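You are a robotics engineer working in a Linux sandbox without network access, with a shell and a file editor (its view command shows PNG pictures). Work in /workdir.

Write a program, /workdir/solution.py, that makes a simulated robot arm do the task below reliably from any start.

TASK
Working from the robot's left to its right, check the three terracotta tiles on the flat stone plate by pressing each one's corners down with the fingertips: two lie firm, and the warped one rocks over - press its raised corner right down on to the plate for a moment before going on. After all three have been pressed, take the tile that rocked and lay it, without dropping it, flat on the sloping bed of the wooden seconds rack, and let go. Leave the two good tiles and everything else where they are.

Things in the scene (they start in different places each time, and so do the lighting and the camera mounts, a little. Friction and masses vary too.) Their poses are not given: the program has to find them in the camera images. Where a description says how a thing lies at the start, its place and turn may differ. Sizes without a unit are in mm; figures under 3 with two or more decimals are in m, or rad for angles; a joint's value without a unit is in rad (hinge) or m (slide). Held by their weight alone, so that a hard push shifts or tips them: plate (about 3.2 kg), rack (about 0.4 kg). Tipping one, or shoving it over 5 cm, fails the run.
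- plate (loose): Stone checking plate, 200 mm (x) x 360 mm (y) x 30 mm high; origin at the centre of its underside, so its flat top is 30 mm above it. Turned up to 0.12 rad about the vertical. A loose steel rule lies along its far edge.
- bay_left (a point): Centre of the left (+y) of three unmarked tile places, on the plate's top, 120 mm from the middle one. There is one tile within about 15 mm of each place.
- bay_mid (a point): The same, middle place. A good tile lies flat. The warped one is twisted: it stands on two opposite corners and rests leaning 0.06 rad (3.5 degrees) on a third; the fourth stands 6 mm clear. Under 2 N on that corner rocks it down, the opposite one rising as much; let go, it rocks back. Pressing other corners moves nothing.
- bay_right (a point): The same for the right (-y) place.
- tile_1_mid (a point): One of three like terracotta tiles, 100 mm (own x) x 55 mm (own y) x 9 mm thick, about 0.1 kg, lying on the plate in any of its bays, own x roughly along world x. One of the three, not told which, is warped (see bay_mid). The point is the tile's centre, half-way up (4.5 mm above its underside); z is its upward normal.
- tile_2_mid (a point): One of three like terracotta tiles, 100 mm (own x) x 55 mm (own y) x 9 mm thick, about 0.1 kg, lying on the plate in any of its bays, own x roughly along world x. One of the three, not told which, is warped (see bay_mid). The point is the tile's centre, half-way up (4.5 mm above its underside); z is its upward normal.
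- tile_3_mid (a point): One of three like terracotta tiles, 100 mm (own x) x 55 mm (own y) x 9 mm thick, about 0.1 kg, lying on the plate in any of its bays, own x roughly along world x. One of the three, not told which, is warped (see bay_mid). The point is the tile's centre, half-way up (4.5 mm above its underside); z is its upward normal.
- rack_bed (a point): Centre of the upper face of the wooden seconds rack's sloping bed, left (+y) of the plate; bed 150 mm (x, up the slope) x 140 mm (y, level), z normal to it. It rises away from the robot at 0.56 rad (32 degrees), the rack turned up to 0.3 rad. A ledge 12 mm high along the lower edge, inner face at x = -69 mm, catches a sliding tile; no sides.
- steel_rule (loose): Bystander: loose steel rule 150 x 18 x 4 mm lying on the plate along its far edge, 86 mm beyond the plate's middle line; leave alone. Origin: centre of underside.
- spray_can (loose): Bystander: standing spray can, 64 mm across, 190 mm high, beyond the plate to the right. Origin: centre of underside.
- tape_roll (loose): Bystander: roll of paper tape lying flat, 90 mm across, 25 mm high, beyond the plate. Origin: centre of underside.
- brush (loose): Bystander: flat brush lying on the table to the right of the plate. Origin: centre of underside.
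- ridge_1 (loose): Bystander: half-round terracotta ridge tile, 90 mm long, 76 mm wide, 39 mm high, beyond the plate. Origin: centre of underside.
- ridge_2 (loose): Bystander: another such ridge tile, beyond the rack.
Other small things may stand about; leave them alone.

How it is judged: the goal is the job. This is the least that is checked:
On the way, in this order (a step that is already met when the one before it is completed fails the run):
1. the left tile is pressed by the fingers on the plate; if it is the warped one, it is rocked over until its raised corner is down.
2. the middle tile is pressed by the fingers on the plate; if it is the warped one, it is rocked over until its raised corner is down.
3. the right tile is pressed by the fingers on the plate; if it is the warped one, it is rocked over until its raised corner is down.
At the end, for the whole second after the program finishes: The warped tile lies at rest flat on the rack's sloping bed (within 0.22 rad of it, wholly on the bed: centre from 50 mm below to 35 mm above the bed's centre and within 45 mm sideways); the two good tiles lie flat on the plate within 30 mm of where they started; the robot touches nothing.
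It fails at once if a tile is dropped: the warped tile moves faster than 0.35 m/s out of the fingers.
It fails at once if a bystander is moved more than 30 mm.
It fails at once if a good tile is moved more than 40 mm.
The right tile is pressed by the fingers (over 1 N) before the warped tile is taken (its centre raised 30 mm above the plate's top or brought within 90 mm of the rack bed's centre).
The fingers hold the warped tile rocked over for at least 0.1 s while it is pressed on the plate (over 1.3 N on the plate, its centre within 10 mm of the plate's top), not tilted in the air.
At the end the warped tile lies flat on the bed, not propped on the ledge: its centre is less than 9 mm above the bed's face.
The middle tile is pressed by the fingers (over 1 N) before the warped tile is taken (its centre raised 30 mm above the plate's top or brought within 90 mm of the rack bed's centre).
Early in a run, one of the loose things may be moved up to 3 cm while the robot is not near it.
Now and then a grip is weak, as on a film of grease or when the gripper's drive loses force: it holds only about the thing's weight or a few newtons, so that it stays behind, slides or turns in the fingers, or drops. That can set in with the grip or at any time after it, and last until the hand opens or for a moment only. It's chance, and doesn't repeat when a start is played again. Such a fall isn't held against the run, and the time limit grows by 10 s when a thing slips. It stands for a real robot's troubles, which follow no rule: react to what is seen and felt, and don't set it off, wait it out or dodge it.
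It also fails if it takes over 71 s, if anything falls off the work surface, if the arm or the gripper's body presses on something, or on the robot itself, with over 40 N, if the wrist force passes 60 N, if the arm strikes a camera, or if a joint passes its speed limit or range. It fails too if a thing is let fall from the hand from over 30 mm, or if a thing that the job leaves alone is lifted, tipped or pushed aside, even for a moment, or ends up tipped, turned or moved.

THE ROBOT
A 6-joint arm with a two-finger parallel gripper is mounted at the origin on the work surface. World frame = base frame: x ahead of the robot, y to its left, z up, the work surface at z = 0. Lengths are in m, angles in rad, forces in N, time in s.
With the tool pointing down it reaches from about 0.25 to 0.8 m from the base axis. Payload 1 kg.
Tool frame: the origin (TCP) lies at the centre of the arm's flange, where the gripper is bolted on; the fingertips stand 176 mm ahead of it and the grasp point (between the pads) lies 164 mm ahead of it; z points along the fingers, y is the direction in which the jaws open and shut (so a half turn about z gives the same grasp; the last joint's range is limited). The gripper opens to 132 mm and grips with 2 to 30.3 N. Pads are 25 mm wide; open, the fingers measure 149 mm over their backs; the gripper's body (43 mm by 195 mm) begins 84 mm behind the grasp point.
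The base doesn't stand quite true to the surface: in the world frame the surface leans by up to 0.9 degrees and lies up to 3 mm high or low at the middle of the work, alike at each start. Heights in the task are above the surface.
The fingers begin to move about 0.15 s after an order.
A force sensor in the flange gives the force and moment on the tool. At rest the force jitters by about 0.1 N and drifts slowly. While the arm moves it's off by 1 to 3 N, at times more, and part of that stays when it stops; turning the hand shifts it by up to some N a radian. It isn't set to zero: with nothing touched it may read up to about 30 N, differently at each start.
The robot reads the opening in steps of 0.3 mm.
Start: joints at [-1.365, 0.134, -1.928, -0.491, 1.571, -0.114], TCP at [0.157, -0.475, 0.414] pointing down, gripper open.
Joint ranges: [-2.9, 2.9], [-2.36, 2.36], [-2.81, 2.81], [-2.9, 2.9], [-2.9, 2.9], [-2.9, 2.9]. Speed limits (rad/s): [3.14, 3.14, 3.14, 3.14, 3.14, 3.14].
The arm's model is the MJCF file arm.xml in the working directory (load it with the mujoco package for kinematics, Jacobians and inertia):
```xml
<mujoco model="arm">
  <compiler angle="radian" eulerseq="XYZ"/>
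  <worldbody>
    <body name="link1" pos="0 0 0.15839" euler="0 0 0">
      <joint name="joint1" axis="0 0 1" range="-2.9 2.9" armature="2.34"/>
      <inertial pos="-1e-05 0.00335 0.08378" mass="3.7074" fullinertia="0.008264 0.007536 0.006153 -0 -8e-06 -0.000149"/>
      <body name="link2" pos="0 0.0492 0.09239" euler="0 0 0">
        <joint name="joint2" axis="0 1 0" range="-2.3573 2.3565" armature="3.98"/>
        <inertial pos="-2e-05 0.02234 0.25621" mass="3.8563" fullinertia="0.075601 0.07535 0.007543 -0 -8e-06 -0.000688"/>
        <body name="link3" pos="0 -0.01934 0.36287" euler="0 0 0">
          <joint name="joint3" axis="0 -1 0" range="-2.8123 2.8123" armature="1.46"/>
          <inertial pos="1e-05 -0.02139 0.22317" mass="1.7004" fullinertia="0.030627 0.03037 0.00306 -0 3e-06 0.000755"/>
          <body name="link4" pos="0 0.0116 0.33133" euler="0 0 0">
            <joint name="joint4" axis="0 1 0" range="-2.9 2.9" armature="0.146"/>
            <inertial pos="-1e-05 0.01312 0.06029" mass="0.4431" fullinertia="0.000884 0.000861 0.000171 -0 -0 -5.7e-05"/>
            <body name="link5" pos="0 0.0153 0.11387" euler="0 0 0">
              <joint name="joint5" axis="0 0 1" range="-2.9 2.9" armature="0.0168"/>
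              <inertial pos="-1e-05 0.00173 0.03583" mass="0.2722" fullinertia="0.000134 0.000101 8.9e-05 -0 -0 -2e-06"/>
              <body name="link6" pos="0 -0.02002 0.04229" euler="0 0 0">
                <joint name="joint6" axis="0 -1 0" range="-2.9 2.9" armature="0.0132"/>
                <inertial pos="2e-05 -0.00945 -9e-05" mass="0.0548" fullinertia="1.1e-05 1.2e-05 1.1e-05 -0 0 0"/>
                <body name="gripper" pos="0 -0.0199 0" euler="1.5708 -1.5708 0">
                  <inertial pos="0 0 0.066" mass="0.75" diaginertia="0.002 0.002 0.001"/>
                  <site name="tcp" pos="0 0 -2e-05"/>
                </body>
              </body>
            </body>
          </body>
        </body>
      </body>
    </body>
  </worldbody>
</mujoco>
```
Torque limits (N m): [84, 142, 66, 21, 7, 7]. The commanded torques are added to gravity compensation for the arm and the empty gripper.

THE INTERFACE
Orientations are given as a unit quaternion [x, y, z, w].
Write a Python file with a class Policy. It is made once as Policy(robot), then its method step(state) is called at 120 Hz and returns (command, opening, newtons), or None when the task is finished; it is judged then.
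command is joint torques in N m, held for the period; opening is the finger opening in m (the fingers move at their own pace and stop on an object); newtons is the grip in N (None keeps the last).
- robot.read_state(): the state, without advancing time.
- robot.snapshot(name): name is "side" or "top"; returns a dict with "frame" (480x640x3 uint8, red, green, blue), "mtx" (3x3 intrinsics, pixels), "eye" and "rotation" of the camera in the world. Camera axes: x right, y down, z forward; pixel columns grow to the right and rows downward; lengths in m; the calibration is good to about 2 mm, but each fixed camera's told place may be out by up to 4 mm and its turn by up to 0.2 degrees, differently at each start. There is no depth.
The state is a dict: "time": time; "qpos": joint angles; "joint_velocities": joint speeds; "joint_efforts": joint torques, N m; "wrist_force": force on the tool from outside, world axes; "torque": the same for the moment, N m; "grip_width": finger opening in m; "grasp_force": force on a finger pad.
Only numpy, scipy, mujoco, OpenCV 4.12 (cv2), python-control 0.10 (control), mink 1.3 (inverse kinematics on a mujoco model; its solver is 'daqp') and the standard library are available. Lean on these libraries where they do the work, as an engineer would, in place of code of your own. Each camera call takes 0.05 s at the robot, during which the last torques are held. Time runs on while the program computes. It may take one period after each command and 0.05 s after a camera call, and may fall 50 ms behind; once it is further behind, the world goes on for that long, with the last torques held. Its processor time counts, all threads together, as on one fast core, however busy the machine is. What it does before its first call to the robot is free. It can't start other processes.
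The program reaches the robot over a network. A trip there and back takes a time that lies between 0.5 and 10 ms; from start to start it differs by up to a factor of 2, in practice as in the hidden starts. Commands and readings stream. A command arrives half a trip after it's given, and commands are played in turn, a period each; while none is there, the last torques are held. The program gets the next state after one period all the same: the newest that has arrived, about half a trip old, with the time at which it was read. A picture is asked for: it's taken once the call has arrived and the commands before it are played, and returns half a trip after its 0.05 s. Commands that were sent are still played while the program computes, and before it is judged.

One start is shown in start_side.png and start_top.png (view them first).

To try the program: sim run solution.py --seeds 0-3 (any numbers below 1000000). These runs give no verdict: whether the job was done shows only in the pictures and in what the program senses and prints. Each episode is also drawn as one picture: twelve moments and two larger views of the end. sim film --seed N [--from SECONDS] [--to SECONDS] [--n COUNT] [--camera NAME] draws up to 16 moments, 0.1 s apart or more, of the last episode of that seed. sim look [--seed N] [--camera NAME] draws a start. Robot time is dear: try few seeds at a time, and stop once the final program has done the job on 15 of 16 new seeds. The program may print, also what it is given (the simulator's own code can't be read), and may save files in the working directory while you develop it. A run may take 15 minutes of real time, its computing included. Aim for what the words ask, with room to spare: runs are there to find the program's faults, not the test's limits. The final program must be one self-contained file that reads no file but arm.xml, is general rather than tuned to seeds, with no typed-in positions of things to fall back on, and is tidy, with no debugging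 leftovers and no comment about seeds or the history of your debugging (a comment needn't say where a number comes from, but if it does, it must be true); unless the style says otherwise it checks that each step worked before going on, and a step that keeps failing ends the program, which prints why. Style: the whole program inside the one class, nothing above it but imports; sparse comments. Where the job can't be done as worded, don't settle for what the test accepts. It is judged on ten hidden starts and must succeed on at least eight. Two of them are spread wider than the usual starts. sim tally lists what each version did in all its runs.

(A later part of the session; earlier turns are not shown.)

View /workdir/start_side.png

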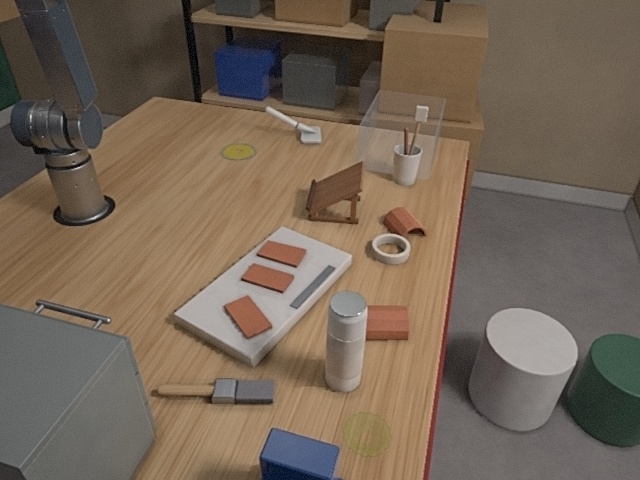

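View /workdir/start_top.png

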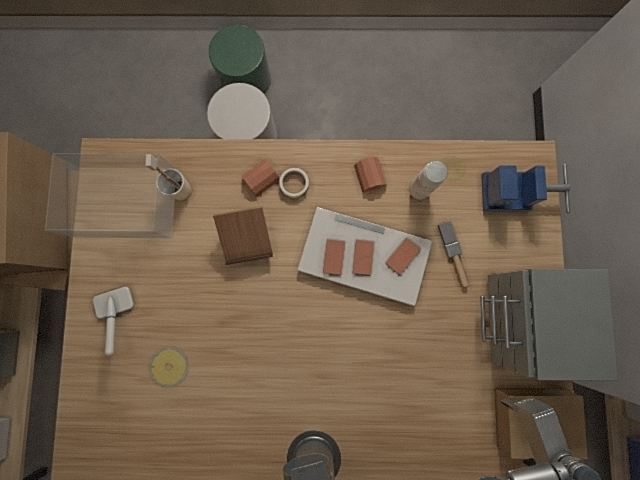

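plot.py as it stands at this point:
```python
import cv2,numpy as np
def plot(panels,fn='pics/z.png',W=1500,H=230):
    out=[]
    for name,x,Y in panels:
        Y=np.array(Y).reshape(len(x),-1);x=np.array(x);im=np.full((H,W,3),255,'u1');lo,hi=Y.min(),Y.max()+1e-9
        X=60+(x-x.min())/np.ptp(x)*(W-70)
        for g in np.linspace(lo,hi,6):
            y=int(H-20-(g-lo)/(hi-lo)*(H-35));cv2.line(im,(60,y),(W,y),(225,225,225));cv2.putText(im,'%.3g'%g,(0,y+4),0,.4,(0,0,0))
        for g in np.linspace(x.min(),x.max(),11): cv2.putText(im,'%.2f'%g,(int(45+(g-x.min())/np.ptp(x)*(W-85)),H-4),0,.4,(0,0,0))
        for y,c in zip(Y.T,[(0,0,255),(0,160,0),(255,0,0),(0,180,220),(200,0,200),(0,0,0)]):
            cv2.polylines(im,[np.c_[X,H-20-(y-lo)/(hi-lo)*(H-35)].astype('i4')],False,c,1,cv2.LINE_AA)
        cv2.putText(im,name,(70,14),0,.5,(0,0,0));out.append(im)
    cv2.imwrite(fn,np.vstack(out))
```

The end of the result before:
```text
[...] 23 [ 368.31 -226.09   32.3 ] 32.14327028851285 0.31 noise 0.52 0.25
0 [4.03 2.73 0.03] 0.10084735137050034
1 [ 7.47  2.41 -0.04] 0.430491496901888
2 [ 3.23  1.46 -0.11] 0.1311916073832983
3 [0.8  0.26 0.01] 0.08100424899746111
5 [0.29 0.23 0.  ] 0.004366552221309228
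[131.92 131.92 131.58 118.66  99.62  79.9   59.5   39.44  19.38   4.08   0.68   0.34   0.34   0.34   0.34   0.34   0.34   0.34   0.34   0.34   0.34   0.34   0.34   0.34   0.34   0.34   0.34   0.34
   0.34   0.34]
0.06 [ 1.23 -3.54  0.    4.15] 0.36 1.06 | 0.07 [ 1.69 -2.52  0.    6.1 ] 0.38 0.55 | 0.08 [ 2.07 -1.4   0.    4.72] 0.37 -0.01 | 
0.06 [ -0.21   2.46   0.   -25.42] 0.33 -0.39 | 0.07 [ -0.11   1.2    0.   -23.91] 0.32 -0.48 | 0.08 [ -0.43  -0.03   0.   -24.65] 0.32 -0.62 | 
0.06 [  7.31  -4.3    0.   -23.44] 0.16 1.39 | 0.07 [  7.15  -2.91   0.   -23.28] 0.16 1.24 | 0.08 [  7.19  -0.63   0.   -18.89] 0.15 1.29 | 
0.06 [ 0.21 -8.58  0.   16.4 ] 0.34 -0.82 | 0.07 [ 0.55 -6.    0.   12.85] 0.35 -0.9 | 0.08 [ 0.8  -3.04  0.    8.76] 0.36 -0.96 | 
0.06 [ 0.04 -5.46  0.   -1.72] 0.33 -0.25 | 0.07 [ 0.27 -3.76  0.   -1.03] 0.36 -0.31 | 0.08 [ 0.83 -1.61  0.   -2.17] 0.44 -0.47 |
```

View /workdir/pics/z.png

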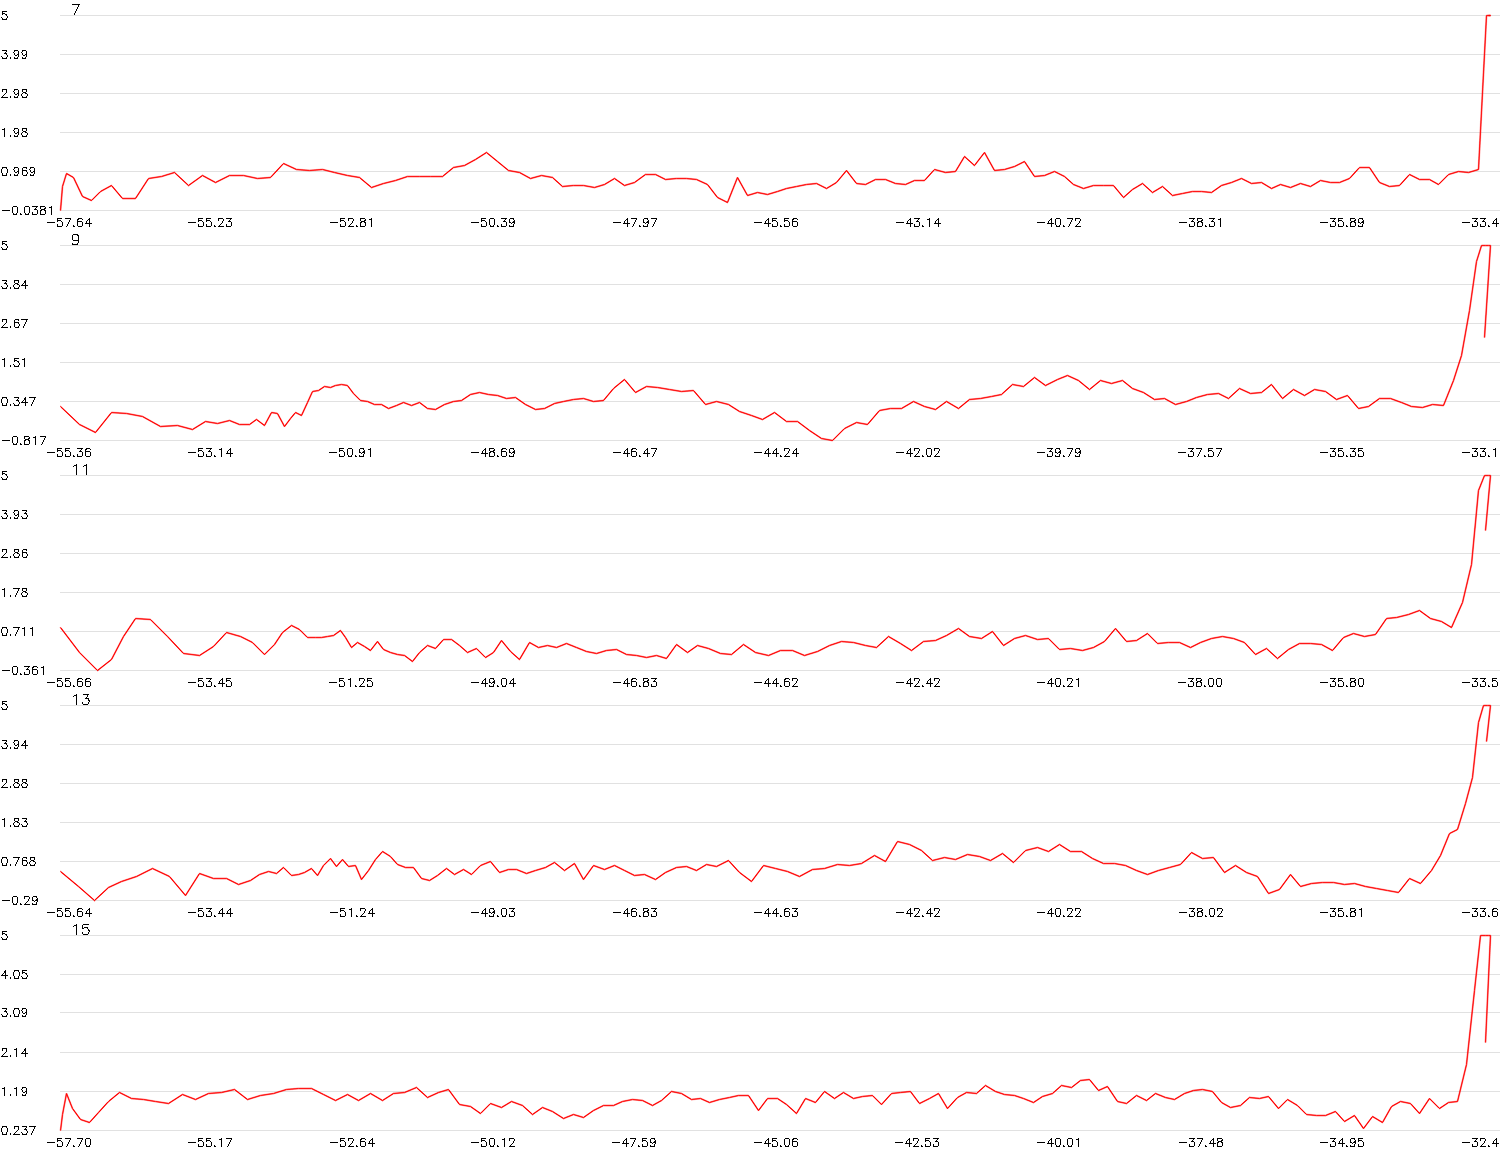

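```bash
cd /workdir; cat > solution.py <<'E'
import itertools
from collections import deque
from types import SimpleNamespace

import cv2
import mink
import mujoco
import numpy as np
from scipy.spatial.transform import Rotation


class Policy:
    """Presses each tile's corners, watches which tile rocks, and lays that one on the rack.

    A pose is [x, y, z, yaw, pitch, roll]: for a thing, that of the centre of its top face;
    for the hand, that of the point between the fingertips, with zero angles pointing down.
    """

    DT = 1 / 120
    TIP = 0.176
    DOWN = np.diag([1.0, -1.0, -1.0])
    FINGER = (0.025, 0.0085, 0.096)
    BODY = (0.043, 0.195, 0.07)
    TILE = (0.1, 0.055, 0.009)
    PLATE = (0.2, 0.36, 0.03)
    BED = (0.15, 0.14, 0.008)
    BED_HEIGHT, BED_SLOPE, LEDGE = 0.07, 0.56, -0.069
    CAN_RADIUS = 0.032
    CORNERS = ((-1, 1), (1, 1), (1, -1), (-1, -1))
    PARK = np.array([0.25, -0.22, 0.14, 0, 0, 0])
    INNER_REACH = 0.305
    PRESS_FORCE, GRIP_FORCE, LOOSE_GRIP = 6.0, 25.0, 3.0
    ROCKED = 0.003

    KP = np.array([500, 500, 500, 700, 700, 700])
    KD, KI = 34, 2500
    DRY_FRICTION = 0.85 * np.array([4.0, 7.4, 3.2, 0.8, 0.07, 0.29])
    WET_FRICTION = np.array([2.7, 2.4, 1.5, 0.26, 0.05, 0.23])

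    class Failure(Exception):
        pass

    def __init__(self, robot):
        cv2.setNumThreads(1)
        self.robot = robot
        self.model = mujoco.MjModel.from_xml_path("arm.xml")
        self.model.jnt_range[:] *= 0.985
        self.data = mujoco.MjData(self.model)
        self.reference = mink.Configuration(self.model)
        self.limits = [mink.ConfigurationLimit(self.model),
                       mink.VelocityLimit(self.model, {f"joint{i + 1}": 2.4 for i in range(6)})]
        self.task = mink.FrameTask("tcp", "site", position_cost=1.0, orientation_cost=0.3)
        self.speed, self.integral, self.drag = np.zeros((3, 6))
        self.forces = deque(maxlen=30)
        self.push = None
        self.opening, self.grip = 0.0, self.GRIP_FORCE
        self.shift = {"top": np.zeros(2), "side": np.zeros(2)}
        self.touches = []
        self.surface = np.zeros(3)
        self.goal = None
        self.script = self.job()

    def step(self, state):
        self.state = state
        self.forces.append(state["wrist_force"])
        self.data.qpos[:] = state["qpos"]
        mujoco.mj_forward(self.model, self.data)
        hand = self.data.site_xmat[0].reshape(3, 3)
        self.tip = self.data.site_xpos[0] + self.TIP * hand[:, 2]
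        if self.goal is None:
            self.goal = self.pose(self.tip, hand @ self.DOWN)
            self.reference.update(state["qpos"])
        try:
            next(self.script)
        except StopIteration:
            return None
        except self.Failure as why:
            print("Stopped:", why)
            return None
        return self.torques(), self.opening, self.grip

    # The job

    def job(self):
        yield from self.calibrate()
        self.survey()
        warped = yield from self.check_tiles()
        yield from self.park()
        self.survey()
        tile = self.tiles.pop(warped)
        for _ in range(5):
            self.find_rack()
            depth = yield from self.pick(tile)
            if depth and (yield from self.carry(depth)):
                yield from self.lay_down()
            else:
                print("The tile is not held; looking for it.")
            tile = yield from self.find_tile_again()
            if self.is_racked(tile):
                print("The warped tile lies on the rack.")
                return
        raise self.Failure("the warped tile could not be laid on the rack")

    def check_tiles(self):
        for turn in (0.0, 0.7):
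            rocks = []
            for index in range(3):
                rocks.append((yield from self.check_tile(index, turn)))
            print("Rocking seen, left to right (mm):", np.round(1000 * np.array(rocks), 1))
            _, second, most = sorted(rocks)
            if most > max(self.ROCKED, 1.5 * second):
                return int(np.argmax(rocks))
        raise self.Failure("no single tile was seen to rock")

    def check_tile(self, index, turn):
        """Presses the four corners and returns the farthest that one was seen to go down."""
        for _ in range(3):
            tile = self.tiles[index]
            spots = [self.moved(tile, [0.04 * a, 0.018 * b, 0])[:2] for a, b in self.CORNERS]
            side = self.look("side")
            self.find_can(self.look("top"), side)
            yaw = self.pressing_yaw(spots, side.eye, turn)
            rocks = []
            for corner, spot in zip(self.CORNERS, spots):
                gap = 0.012 if self.touches else 0.02
                level = self.height(spot) + self.PLATE[2] + self.TILE[2]
                above = np.array([*spot, level + gap, yaw, 0, 0])
                if not rocks:
                    yield from self.move(self.raised(above, 0.008), above)
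                    yield from self.wait(0.1)
                    at_rest = self.look("side")
                    seen, _ = self.fit(at_rest, self.box(self.TILE), self.side_poses[index])
                    if not self.is_unmoved(at_rest, seen, index):
                        break
                else:
                    yield from self.move(above)
                if not (yield from self.press(level)):
                    break
                rocks.append(self.rocking(at_rest, self.look("side"), seen, corner))
                self.push = None
                yield from self.move(self.raised(self.goal, 0.012))
            else:
                return max(rocks)
            print("A tile is not where it was; looking again.")
            yield from self.park()
            self.survey()
        raise self.Failure("a tile's corners could not be pressed")

    def pressing_yaw(self, spots, eye, turn):
        """Turns the hand broadside to the camera, as far as the can allows."""
        sight = eye[:2] - np.mean(spots, 0)
        wish = np.arctan2(sight[1], sight[0]) + turn

        def cost(yaw):
            gap = min(self.distance([*s, 0, yaw, 0, 0], self.BODY, self.can) for s in spots)
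            return abs(yaw - wish) + 100 * max(0, self.CAN_RADIUS + 0.03 - gap)

        return min(np.arange(-1.6, 1.0, 0.1), key=cost)

    def press(self, level):
        """Leaves the fingertips pressing steadily on a tile expected at this level."""
        doubt = 0.003 if self.touches else 0.01
        if (yield from self.touch(level, doubt, 2.0)):
            self.push, held = 0.0, 0
            for _ in range(180):
                force = self.forces[-1][2] - self.tare[2]
                self.push = np.clip(self.push + 12 * (self.PRESS_FORCE - force) * self.DT, -5, 25)
                held = held + 1 if force > 0.7 * self.PRESS_FORCE else 0
                if held * self.DT >= 0.3 and abs(self.tip[2] - level) < doubt + 0.002:
                    self.note_touch()
                    return True
                yield
        self.push = None
        return False

    def note_touch(self):
        """Fits the work surface's plane to the heights at which tiles were felt."""
        self.touches.append(self.tip - [0, 0, self.PLATE[2] + self.TILE[2]])
        mean = np.mean(self.touches, 0)
        spread = self.touches - mean
        moments = spread.T @ spread
        slope = np.linalg.solve(moments[:2, :2] + 4e-4 * np.eye(2), moments[:2, 2])
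        self.surface = np.array([*slope, mean[2] - slope @ mean[:2]])

    def plan_grasp(self, tile):
        """Returns the hand's pose, the width gripped and the tile's extent behind the hand."""
        rule = self.moved(self.plate, [0.086, 0, 0])
        others = [self.rim(other, self.TILE) for other in self.tiles]
        others.append(self.rim(rule, (0.018, self.PLATE[1])))
        others.append(self.rim(self.moved(self.rack, [-0.072, 0, 0]), (0.006, self.BED[1])))
        if tile[2] < self.plate[2]:
            others += [self.rim(self.plate, self.PLATE), self.rim(self.rack, self.BED)]
        others = np.vstack(others)
        options = []
        for quarter, slide in itertools.product(range(4), (0, -0.008, 0.008, -0.016, 0.016)):
            length, width = self.TILE[:2] if quarter % 2 == 0 else self.TILE[1::-1]
            hand = self.moved(tile, [0, 0, 0.0012 - self.TILE[2]], quarter * np.pi / 2)
            hand = self.moved(hand, [slide, 0, 0])
            twist = abs(hand[3] - np.arctan2(hand[1], hand[0]))
            if twist > 2.4:
                continue
            jaws = (self.FINGER[0], width + 0.012 + 2 * self.FINGER[1])
            room = min(self.distance(hand, jaws, others),
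                       self.distance(hand, self.BODY, self.can) - self.CAN_RADIUS - 0.005)
            merit = min(room, 0.005) - 0.1 * abs(slide) - 0.003 * (quarter % 2) - 0.0005 * twist
            play = 0.012 + np.clip(room - 0.003, -0.004, 0.008)
            options.append((merit, hand, width, play, length / 2 + slide))
        return max(options, key=lambda option: option[0])[1:]

    def pick(self, tile):
        """Lifts the tile; returns its extent behind the hand, or None if it is not held."""
        hand, self.width, play, depth = self.plan_grasp(tile)
        self.opening, self.grip = self.width + play, self.GRIP_FORCE
        yield from self.move(self.raised(hand, 0.06), self.raised(hand, 0.018))
        yield from self.settle_fingers()
        if (yield from self.touch(hand[2], 0.0, 3.0)):
            if self.tip[2] > hand[2] + 0.004:
                return None
            yield from self.move(self.raised(self.goal, 0.001))
        for _ in range(3):
            self.opening = 0.0
            yield from self.settle_fingers()
            if self.is_holding() and self.state["grasp_force"] > 0.5 * self.GRIP_FORCE:
                self.opening = self.width - 0.012
                yield from self.move(self.raised(self.goal, 0.018))
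                yield from self.wait(0.15)
                return depth if self.is_holding() else None
            self.opening = self.width + play
            yield from self.settle_fingers()
        return None

    def is_holding(self):
        return abs(self.state["grip_width"] - self.width) < 0.005

    def carry(self, depth):
        """Brings the tile above the bed, round the good tiles rather than over them."""
        above = self.raised(self.moved(self.rack, [self.LEDGE + depth + 0.006, 0, 0]), 0.012)
        entry = self.moved(above, [-0.035, 0, 0.03])
        entry[4] *= 0.8
        way = [self.goal.copy()]
        way[0][2] = max(way[0][2], self.plate[2] + 0.02)
        line = np.linspace(self.goal[:3], entry[:3], 40)
        if any(self.distance(other, self.TILE, line) < 0.025 for other in self.tiles):
            for across in (self.local(self.plate, self.goal[:3])[1], self.PLATE[1] / 2):
                front = self.moved(self.plate, [-0.16, across, 0.02])
                front[:2] *= max(1, (self.INNER_REACH + 0.03) / np.hypot(*front[:2]))
                way.append(front)
            way[1][3] = self.goal[3]
        if self.distance(self.rack, self.BED, way[-1][:3]) < 0.14:
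            way.append(self.raised(way[-1], max(0, entry[2] - way[-1][2])))
        else:
            way.append((way[-1] + entry) / 2)
            way[-1][2] = entry[2]
        for _ in self.move(*way, entry, above):
            if not self.is_holding():
                yield from self.brake()
                return False
            yield
        return True

    def lay_down(self):
        level = self.goal[2] - (self.local(self.rack, self.goal[:3])[2] - 0.0012) / np.cos(self.BED_SLOPE)
        yield from self.wait(0.2)
        landed = yield from self.touch(level, 0.005, 1.3)
        if landed and self.tip[2] > level + 0.005:
            # One end touched early: a loose grip lets the tile swing flat.
            self.grip = self.LOOSE_GRIP
            yield from self.wait(0.4)
            yield from self.touch(level, 0.002, 2.5)
        self.opening = self.width + 0.014
        yield from self.settle_fingers()
        yield from self.move(self.moved(self.goal, [0, 0, 0.03]))

    def is_racked(self, tile):
        x, y, z = self.local(self.rack, tile[:3])
        lowest = self.local(self.rack, self.rim(tile, self.TILE))[:, 0].min()
        return abs(z - self.TILE[2]) < 0.004 and lowest > self.LEDGE - 0.005 and x < 0.03 and abs(y) < 0.04

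    # Motion

    def torques(self):
        turn = self.rotation(self.goal) @ self.DOWN
        self.task.set_target(mink.SE3.from_rotation_and_translation(
            mink.SO3.from_matrix(turn), self.goal[:3] - self.TIP * turn[:, 2]))
        error = self.reference.q - self.state["qpos"]
        lag = self.speed - self.state["joint_velocities"]
        speed = mink.solve_ik(self.reference, [self.task], self.DT, "daqp", 1e-8, limits=self.limits)
        self.reference.integrate_inplace(speed, self.DT)
        acceleration = np.clip((speed - self.speed) / self.DT, -12, 12)
        self.speed = speed
        # Dry friction keeps its last direction while a joint stands still.
        self.drag = np.clip(self.drag + speed * self.DT / 3e-4, -1, 1)
        torque = np.zeros(6)
        mujoco.mj_mulM(self.model, self.data, torque,
                       acceleration + self.KP * error + self.KD * lag + self.KI * self.integral)
        if self.push is None:
            self.integral = np.clip(self.integral + error * self.DT, -0.01, 0.01)
        else:
            mujoco.mj_applyFT(self.model, self.data, np.array([0, 0, -self.push]), np.zeros(3),
                              self.tip, self.model.body("gripper").id, torque)
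        return torque + self.DRY_FRICTION * self.drag + self.WET_FRICTION * speed

    def wait(self, seconds):
        for _ in range(round(seconds / self.DT)):
            yield

    def move(self, *poses):
        """Passes the poses in overlapping minimum-jerk legs, keeping away from the base."""
        start = self.goal
        legs = np.diff([start, *poses], axis=0)
        lengths, angles = np.linalg.norm(legs.reshape(-1, 2, 3), axis=2).T
        spans = np.max([1.9 * np.sqrt(lengths), 3 * lengths, 0.9 * np.sqrt(angles), angles], 0) + self.DT
        overlaps = 0.45 * np.minimum(spans[:-1], spans[1:])
        begins = np.r_[0, np.cumsum(spans[:-1] - overlaps)]
        for time in np.arange(self.DT, begins[-1] + spans[-1] + self.DT, self.DT):
            u = np.clip((time - begins) / spans, 0, 1)
            goal = start + (u ** 3 * (10 - 15 * u + 6 * u * u)) @ legs
            reach = np.hypot(*goal[:2])
            goal[:2] *= np.logaddexp(reach * 300, (self.INNER_REACH - 0.01) * 300) / (reach * 300)
            self.stride, self.goal = goal - self.goal, goal
            yield

    def brake(self):
        for share in np.linspace(1, 0, 24):
            self.goal = self.goal + share * self.stride
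            yield

    def park(self, hand=-1):
        place = self.PARK.copy()
        place[1] = hand * abs(place[1])
        yield from self.move(self.raised(self.goal, 0.04), place)
        yield from self.wait(0.1)

    def touch(self, level, doubt, threshold):
        """Lowers the hand, slowly near the level, until the force jumps or it is `doubt` below."""
        speed = 0.0
        while self.goal[2] > level - doubt:
            forces = np.array(self.forces)
            self.tare = np.median(forces[:-6], 0)
            jump = (forces[-2:] - self.tare) @ self.rotation(self.goal)[:, 2]
            if jump.min() > (threshold if self.goal[2] < level + doubt + 0.002 else threshold + 2):
                return True
            wish = np.clip(8 * (self.goal[2] - level - doubt / 2), 0.01, 0.035)
            speed = min(wish if self.touches else 0.015, speed + 0.3 * self.DT)
            self.goal = self.raised(self.goal, -speed * self.DT)
            yield
        return False

    def settle_fingers(self):
        widths = deque(maxlen=32)
        for _ in range(240):
            widths.append(self.state["grip_width"])
            arrived = abs(widths[-1] - self.opening) < 0.001
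            if arrived or (len(widths) == widths.maxlen and np.ptp(widths) < 0.0005):
                return
            yield

    # Geometry

    @staticmethod
    def rotation(pose):
        return Rotation.from_euler("ZYX", pose[3:]).as_matrix()

    @staticmethod
    def pose(point, rotation):
        return np.r_[point, Rotation.from_matrix(rotation).as_euler("ZYX")]

    @staticmethod
    def raised(pose, height):
        return pose + np.array([0, 0, height, 0, 0, 0])

    @staticmethod
    def box(size, top=(0, 0, 0)):
        return np.array(list(itertools.product((-0.5, 0.5), (-0.5, 0.5), (-1, 0)))) * size + top

    @staticmethod
    def grid(xs, ys, z, pitch):
        return np.stack(np.meshgrid(np.arange(*xs, pitch), np.arange(*ys, pitch), [z]), -1).reshape(-1, 3)

    def world(self, pose, points):
        return np.asarray(points) @ self.rotation(pose).T + pose[:3]

    def local(self, pose, points):
        return (np.asarray(points) - pose[:3]) @ self.rotation(pose)

    def moved(self, pose, offset, spin=0.0):
        turn = Rotation.from_euler("z", spin).as_matrix()
        return self.pose(self.world(pose, offset), self.rotation(pose) @ turn)

    def rim(self, pose, size):
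        corners = np.c_[np.array(self.CORNERS) * size[:2] / 2, np.zeros(4)]
        return self.world(pose, np.linspace(corners, np.roll(corners, 1, 0), 40).reshape(-1, 3))

    def distance(self, pose, size, points):
        """Least signed distance from a rectangle to the points, in the rectangle's plane."""
        beyond = np.abs(self.local(pose, np.atleast_2d(points))[:, :2]) - np.array(size[:2]) / 2
        return np.min(np.linalg.norm(np.maximum(beyond, 0), axis=1) + np.minimum(beyond.max(1), 0))

    def height(self, points):
        return points[..., :2] @ self.surface[:2] + self.surface[2]

    def on_surface(self, points):
        return points + np.outer(self.height(points), [0, 0, 1])

    # Finding things

    def calibrate(self):
        """Shows the back of the hand squarely to the top camera to correct that camera's aim."""
        eye = self.look("top").eye
        for offset in ([0, 0, 0], [-0.07, -0.07, 0]):
            point = self.PARK[:3] + offset
            x, y, z = (eye - point) / np.linalg.norm(eye - point)
            yield from self.move(np.array([*point, 0, np.arctan2(x, z), -np.arcsin(y)]))
            yield from self.wait(0.25)
            top = self.look("top")
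            back = self.moved(top.hand, [0, 0, self.FINGER[2] + self.BODY[2]])
            seen, support = self.fit(top, self.box((*self.BODY[:2], 0)), back, "grey", masked=False)
            if support > 0.3 and np.linalg.norm(seen[:3] - back[:3]) < 0.012:
                self.shift["top"] = self.project(top, seen[:3]) - self.project(top, back[:3])
                return
        raise self.Failure("the top camera does not show the hand where it is")

    def survey(self):
        """Finds the plate, the tiles from left to right, and the can."""
        top, side = self.look("top"), self.look("side")
        places = self.on_surface(self.grid((0.25, 0.8), (-0.4, 0.25), self.PLATE[2], 0.015))
        poses, scores = self.scan(top, self.PLATE, places, np.arange(-1.1, 1.1, 0.08), "grey", 0.014)
        self.plate, support = self.fit(top, self.box(self.PLATE), poses[scores.argmax()], "grey")
        if support < 0.3:
            raise self.Failure("the plate was not found")
        shape = self.box(self.TILE)
        places = self.world(self.plate, self.grid((-0.08, 0.08), (-0.18, 0.18), 0, 0.006))
        places[:, 2] = self.height(places) + self.PLATE[2] + self.TILE[2]
        poses, scores = self.scan(top, self.TILE, places, np.arange(-1.57, 1.57, 0.15), "red", 0.008)
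        self.tiles = []
        for _ in range(3):
            tile, support = self.fit(top, shape, poses[scores.argmax()])
            if support < 0.4:
                raise self.Failure("three tiles were not found on the plate")
            scores[np.linalg.norm(places - tile[:3], axis=1) < 0.05] = -np.inf
            self.tiles.append(tile)
        self.tiles.sort(key=lambda tile: -self.local(self.plate, tile[:3])[1])
        self.side_poses, self.side_supports = zip(*(self.side_pose(side, tile) for tile in self.tiles))
        self.find_can(top, side)
        self.overview = top

    def side_pose(self, side, tile):
        """Where a tile appears to the side camera, whose aim differs a little from the top one's."""
        starts = (self.raised(tile, height) for height in (-0.007, 0, 0.007))
        return max((self.fit(side, self.box(self.TILE), start) for start in starts), key=lambda fit: fit[1])

    def is_unmoved(self, side, seen, index):
        _, support = self.fit(side, self.box(self.TILE), seen)
        drift = np.linalg.norm(seen[:3] - self.side_poses[index][:3])
        return drift < 0.004 and support > 0.5 * self.side_supports[index]

    def find_can(self, *views):
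        places = self.on_surface(self.grid((0.4, 0.9), (-0.55, 0.05), 0, 0.006))
        axis = places[:, None] + np.outer(np.linspace(0.02, 0.18, 5), [0, 0, 1])
        scores = 0
        for view in views:
            across = np.cross(places - view.eye, [0, 0, 1])[:, None]
            across *= self.CAN_RADIUS / np.linalg.norm(across, axis=2, keepdims=True)
            grey = np.array([self.sample(view.grey, self.project(view, axis + k * across))
                             for k in (-1.25, -0.75, 0, 0.75, 1.25)])
            scores = scores + (grey[1:4].min(0) - grey[::4].mean(0)).mean(1)
        self.can = places[scores.argmax()]

    def find_rack(self):
        top = self.overview
        places = self.on_surface(self.grid((0.25, 0.82), (0.0, 0.6), self.BED_HEIGHT, 0.01))
        turns = [[yaw, -self.BED_SLOPE, 0] for yaw in np.arange(-0.8, 0.81, 0.1)]
        poses, scores = self.scan(top, self.BED, places, turns, "red", 0.012)
        shape = np.vstack([self.box(self.BED), self.box((0.006, self.BED[1], 0.012), (-0.072, 0, 0.012))])
        self.rack, support = self.fit(top, shape, poses[scores.argmax()], normal=[0, 0, 1])
        if support < 0.2:
            raise self.Failure("the rack was not found")

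    def find_tile_again(self):
        """Steps back and finds the warped tile on the bed, the plate or the table."""
        last = self.tip.copy()
        spins = np.arange(-1.57, 1.57, 0.15)
        for hand in (-1, 1):
            yield from self.park(hand)
            self.overview = top = self.look("top")
            places = self.world(self.rack, self.grid((-0.07, 0.07), (-0.07, 0.07), self.TILE[2], 0.005))
            turns = [self.moved(self.rack, [0, 0, 0], spin)[3:] for spin in spins]
            on_bed = self.scan(top, self.TILE, places, turns, "clay", 0.007)
            places = self.grid((-0.2, 0.2), (-0.2, 0.2), self.TILE[2], 0.006) + [*last[:2], 0]
            on_plate = np.all(np.abs(self.local(self.plate, places)[:, :2]) < np.array(self.PLATE[:2]) / 2, 1)
            places[:, 2] += self.height(places) + on_plate * self.PLATE[2]
            for other in self.tiles:
                places = places[np.linalg.norm(places - other[:3], axis=1) > 0.03]
            poses, scores = map(np.concatenate, zip(on_bed, self.scan(top, self.TILE, places, spins, "clay", 0.007)))
            tile, support = self.fit(top, self.box(self.TILE), poses[scores.argmax()], "clay")
            if scores.max() > 0.03 and support > 0.35:
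                return tile
        raise self.Failure("the warped tile was lost from sight")

    def rocking(self, at_rest, pressed, tile, corner):
        """How far the corner went down, judged by the whole outline turning about the diagonal."""
        points, normals = self.outline(at_rest, self.box(self.TILE), tile)
        before, trust_before = self.edges(at_rest, points, normals, "red", 3)
        after, trust_after = self.edges(pressed, points, normals, "red", 4)
        trust = trust_before * trust_after * self.unhidden(at_rest, points) * self.unhidden(pressed, points)
        lever = self.local(tile, points)[:, :2] @ (np.array(corner) / self.TILE[:2])
        flow = self.flow(at_rest, points, normals, np.outer(lever, [0, 0, -1]))
        return self.robust_solve(flow[:, None], after - before, trust)[0][0]

    # Image measurements

    def look(self, name):
        shot = self.robot.snapshot(name)
        r, g, b = cv2.split(cv2.log(cv2.GaussianBlur(shot["frame"].astype(np.float32), (0, 0), 0.7) + 20))
        lens = np.array(shot["mtx"])
        lens[:2, 2] += self.shift[name]
        return SimpleNamespace(
            red=r - g, grey=g - r, clay=r - g - 0.7 * (g - b), eye=np.array(shot["eye"]),
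            matrix=lens @ Rotation.from_quat(shot["rotation"]).as_matrix().T,
            hand=self.pose(self.tip, self.data.site_xmat[0].reshape(3, 3) @ self.DOWN))

    @staticmethod
    def project(view, points):
        rays = (points - view.eye) @ view.matrix.T
        return rays[..., :2] / rays[..., 2:]

    @staticmethod
    def sample(image, pixels):
        return cv2.remap(image, pixels.astype(np.float32), None, cv2.INTER_LINEAR, borderMode=cv2.BORDER_REPLICATE)

    def scan(self, view, size, places, turns, colour, margin):
        """For each place, a rectangle's best pose and how evenly it stands out along its sides."""
        turns = np.array([turn if np.ndim(turn) else [turn, 0, 0] for turn in turns])
        border = np.array([p for s in (-1, 1) for t in (-0.7, 0, 0.7) for p in ((s, t, 0), (t, s, 0))])
        probes = np.vstack([border * size / 2 + k * margin * np.trunc(border) for k in (-1, 1)])
        centres = ((places - view.eye) @ view.matrix.T).astype(np.float32)
        scores = []
        for turn in Rotation.from_euler("ZYX", turns).as_matrix():
            rays = centres[:, None] + (probes @ turn.T @ view.matrix.T).astype(np.float32)
            inside, outside = np.hsplit(self.sample(getattr(view, colour), rays[..., :2] / rays[..., 2:]), 2)
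            scores.append((inside - outside).mean(1) - (inside - outside).std(1))
        return np.c_[places, turns[np.argmax(scores, 0)]], np.max(scores, 0)

    def outline(self, view, shape, pose):
        """Points on a convex shape's silhouette, and its outward normals in the image."""
        corners = self.world(pose, shape)
        pixels = self.project(view, corners)
        hull = cv2.convexHull(pixels.astype(np.float32), returnPoints=False)[:, 0]
        points, normals = [], []
        for i, j in zip(hull, np.roll(hull, -1)):
            du, dv = pixels[j] - pixels[i]
            length = np.hypot(du, dv)
            if length > 8:
                for share in np.linspace(2.5, length - 2.5, int(length / 1.5)) / length:
                    points.append(corners[i] + share * (corners[j] - corners[i]))
                    normals.append([dv / length, -du / length])
        return np.array(points), np.array(normals)

    def edges(self, view, points, normals, colour, reach):
        """Pixel offsets along the normals to where the colour falls off, and the trust in each."""
        steps = np.arange(-reach - 1, reach + 1.01, 0.125)
        pixels = self.project(view, points)[:, None] + steps[:, None] * normals[:, None]
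        profiles = self.sample(getattr(view, colour), pixels)
        fall = profiles[:, :-16] - profiles[:, 16:]
        return steps[8:-8][fall.argmax(1)], np.clip(fall.max(1) / 0.06, 0, 1) ** 2

    def unhidden(self, view, points):
        fingers = (self.FINGER[0], 2 * self.FINGER[1] + self.state["grip_width"], self.FINGER[2])
        pixels = self.project(view, points).tolist()
        clear = np.ones(len(points), bool)
        for size, top in ((fingers, self.FINGER[2]), (self.BODY, self.FINGER[2] + self.BODY[2])):
            part = self.project(view, self.world(view.hand, self.box(size, (0, 0, top))))
            hull = cv2.convexHull(part.astype(np.float32))
            clear &= [cv2.pointPolygonTest(hull, pixel, True) < -5 for pixel in pixels]
        return clear

    def flow(self, view, points, normals, motion):
        change = self.project(view, points + 1e-4 * motion) - self.project(view, points)
        return np.sum(change * normals, 1) / 1e-4

    @staticmethod
    def robust_solve(matrix, offsets, trust):
        weights = trust
        for _ in range(6):
            root = np.sqrt(weights)
            solution = np.linalg.lstsq(matrix * root[:, None], offsets * root, rcond=None)[0]
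            weights = trust / (1 + ((offsets - matrix @ solution) / 0.5) ** 2)
        return solution, weights

    def fit(self, view, shape, pose, colour="red", normal=None, masked=True):
        """Slides and spins a shape on to its edges; returns the pose and the share that fits."""
        normal = self.rotation(pose)[:, 2] if normal is None else np.array(normal)
        slides = np.linalg.svd([normal])[2][1:]
        for reach in (4, 3, 2):
            points, normals = self.outline(view, shape, pose)
            offsets, trust = self.edges(view, points, normals, colour, reach)
            clear = self.unhidden(view, points) if masked else np.ones(len(points))
            motions = (*slides, np.cross(normal, points - pose[:3]))
            # The last column lets blur widen or narrow the outline.
            matrix = np.column_stack([self.flow(view, points, normals, m) for m in motions] + [np.ones(len(points))])
            change, weights = self.robust_solve(matrix, offsets, trust * clear)
            change = np.clip(change[:3], [-0.015, -0.015, -0.2], [0.015, 0.015, 0.2])
            spin = Rotation.from_rotvec(change[2] * normal).as_matrix()
            pose = self.pose(pose[:3] + change[:2] @ slides, spin @ self.rotation(pose))
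        return pose, weights.sum() / max(clear.sum(), 1)
E
cat > devtail.py <<'E'

import pickle, time as _t
_P=Policy
np.set_printoptions(precision=4,suppress=True,linewidth=200)
class Policy(_P):
    def __init__(s,robot):
        s.L=[];s.pics=[];s.ev=[]
        class R:
            def snapshot(_,n):
                x=robot.snapshot(n);s.pics.append((s.state['time'],n,x,s.state));return x
        super().__init__(R())
        import inspect
        for n in 'rocking fit plan_grasp is_racked is_unmoved survey find_rack find_can press touch pick carry lay_down find_tile_again calibrate check_tile'.split():
            def wrap(f,n=n):
                def note(a,r,t0): s.ev.append((n,t0,s.state['time'],[x for x in a if not isinstance(x,SimpleNamespace)],r,s.tip.copy(),{k:np.array(getattr(s,k)) for k in('tiles','rack','can','plate','surface') if hasattr(s,k)}))
                if inspect.isgeneratorfunction(f):
                    def g(*a,**k):
                        t0=s.state['time'];r=yield from f(*a,**k);note(a,r,t0);return r
                else:
                    def g(*a,**k):
                        r=f(*a,**k);note(a,r,s.state['time']);return r
                return g
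            if hasattr(s,n): setattr(s,n,wrap(getattr(s,n)))
    def step(s,st):
        try: r=super().step(st)
        except Exception:
            import traceback;print(traceback.format_exc());r=None
        s.L.append(dict(st,p=s.tip,gp=s.goal.copy(),tau=r[0] if r else np.zeros(6),push=s.push or 0))
        if r is None: pickle.dump((s.L,s.pics,s.ev,s.shift),open('/workdir/data/run_SEED.pkl','wb'))
        return r
E
cat > go.sh <<'E'
#!/bin/bash
for s in "$@"; do ( cat solution.py devtail.py $EXTRA | sed "s/run_SEED/run_$s/" > data/dev_$s.py; sim run data/dev_$s.py --seeds $s > data/out_$s.txt 2>&1 ); cat data/out_$s.txt | grep -v '^1 run'; python rep.py $s; done
E
cat > rep.py <<'E'
import pickle,sys,numpy as np
from solution import Policy
P=Policy(None);np.set_printoptions(precision=1,suppress=True,linewidth=200)
L,pics,ev,sh=pickle.load(open(f'data/run_{sys.argv[1]}.pkl','rb'));g=lambda k:np.array([l[k] for l in L]);t=g('time')
E=lambda n:[e for e in ev if e[0]==n];K=np.array([1e3]*3+[57.3]*3)
print('  shift',sh,'sup %.2f'%E('fit')[0][4][1],'rock',np.array([e[4] for e in E('rocking')])*1e3)
S=E('survey');print('  surveys',[round(e[1],1) for e in S],'tile drift',*((S[-1][6]['tiles']-S[0][6]['tiles'])*K)[:,[0,1,3]],'can',*[e[6]['can'][:2]*1e3 for e in E('find_can')][::2])
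for e in ev:
    if e[0]=='plan_grasp':print('  grasp',e[4][0]*K,np.array(e[4][1:])*1e3)
    if e[0] in('pick','carry'):i=np.searchsorted(t,e[2]);print('  ',e[0],'%.1f-%.1f'%e[1:3],e[4],'w %.1f f %.1f'%(L[i]['grip_width']*1e3,L[i]['grasp_force']))
    if e[0]=='touch' and 'rack' in e[6] and e[1]>S[-1][1]:print('   touch %.1f'%e[2],e[4],'dz %.1f'%((e[5][2]-e[3][0])*1e3))
    if e[0]=='find_tile_again':print('   found',e[4]*K,'in rack',P.local(e[6]['rack'],e[4][:3])*1e3,'rack',e[6]['rack']*K)
if len(sys.argv)>2:
    from plot import plot
    i=(t>float(sys.argv[2]))&(t<float(sys.argv[3]))
    plot([('z',t[i],np.c_[g('p')[:,2],g('gp')[:,2]][i]*1e3),('err',t[i],(g('p')-g('gp')[:,:3])[i]*1e3),('F',t[i],np.c_[g('wrist_force')[i]-g('wrist_force')[i][0],g('push')[i]]),('grip',t[i],np.c_[g('grip_width')*1e3,g('grasp_force')][i]),('q',t[i],g('qpos')[i])])
E
chmod +x go.sh; ./go.sh 3; python rep.py 3 0 70 >/dev/null
```

View /workdir/pics/z.png

```text
seed 3: ran (39.33 s, 0.41 s of it while the program computed)
  peaks (forces smoothed over 0.04 s; joint_speed as a share of its limit): {'wrist_N': 9.91, 'joint_speed': 0.79}
  printed:
    Rocking seen, left to right (mm): [-0.   5.3  0.4]
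    The warped tile lies on the rack.
seed 3 drawn, picture: /workdir/pics/film_28_3.png
  shift {'top': array([ 1.7, -0.2]), 'side': array([0., 0.])} sup 0.56 rock [-0.  -0.3 -0.1 -0.2  0.1  5.3 -0.6  0.3 -0.1  0.2  0.4 -0.4]
  surveys [1.6, 28.7] tile drift [ 0.8 -0.1  0.1] [-0.9 -1.6 -0.5] [ 0.7 -1.5 -0.4] can [ 736. -280.] [ 736. -280.] [ 736. -280.]
  grasp [ 422.4 -111.7   25.5  -11.4    0.     0. ] [55. 20. 50.]
   touch 30.8 False dz -0.1
   pick 28.7-31.7 0.05 w 54.7 f 25.0
   carry 31.7-34.1 True w 54.7 f 25.0
   touch 34.5 True dz 5.2
   touch 35.0 True dz 5.3
   found [594.6 261.2  67.9  15.6 -32.1  -0.1] in rack [-15.4   3.3   9. ] rack [612.7 262.8  68.5  15.4 -32.1   0. ]
```

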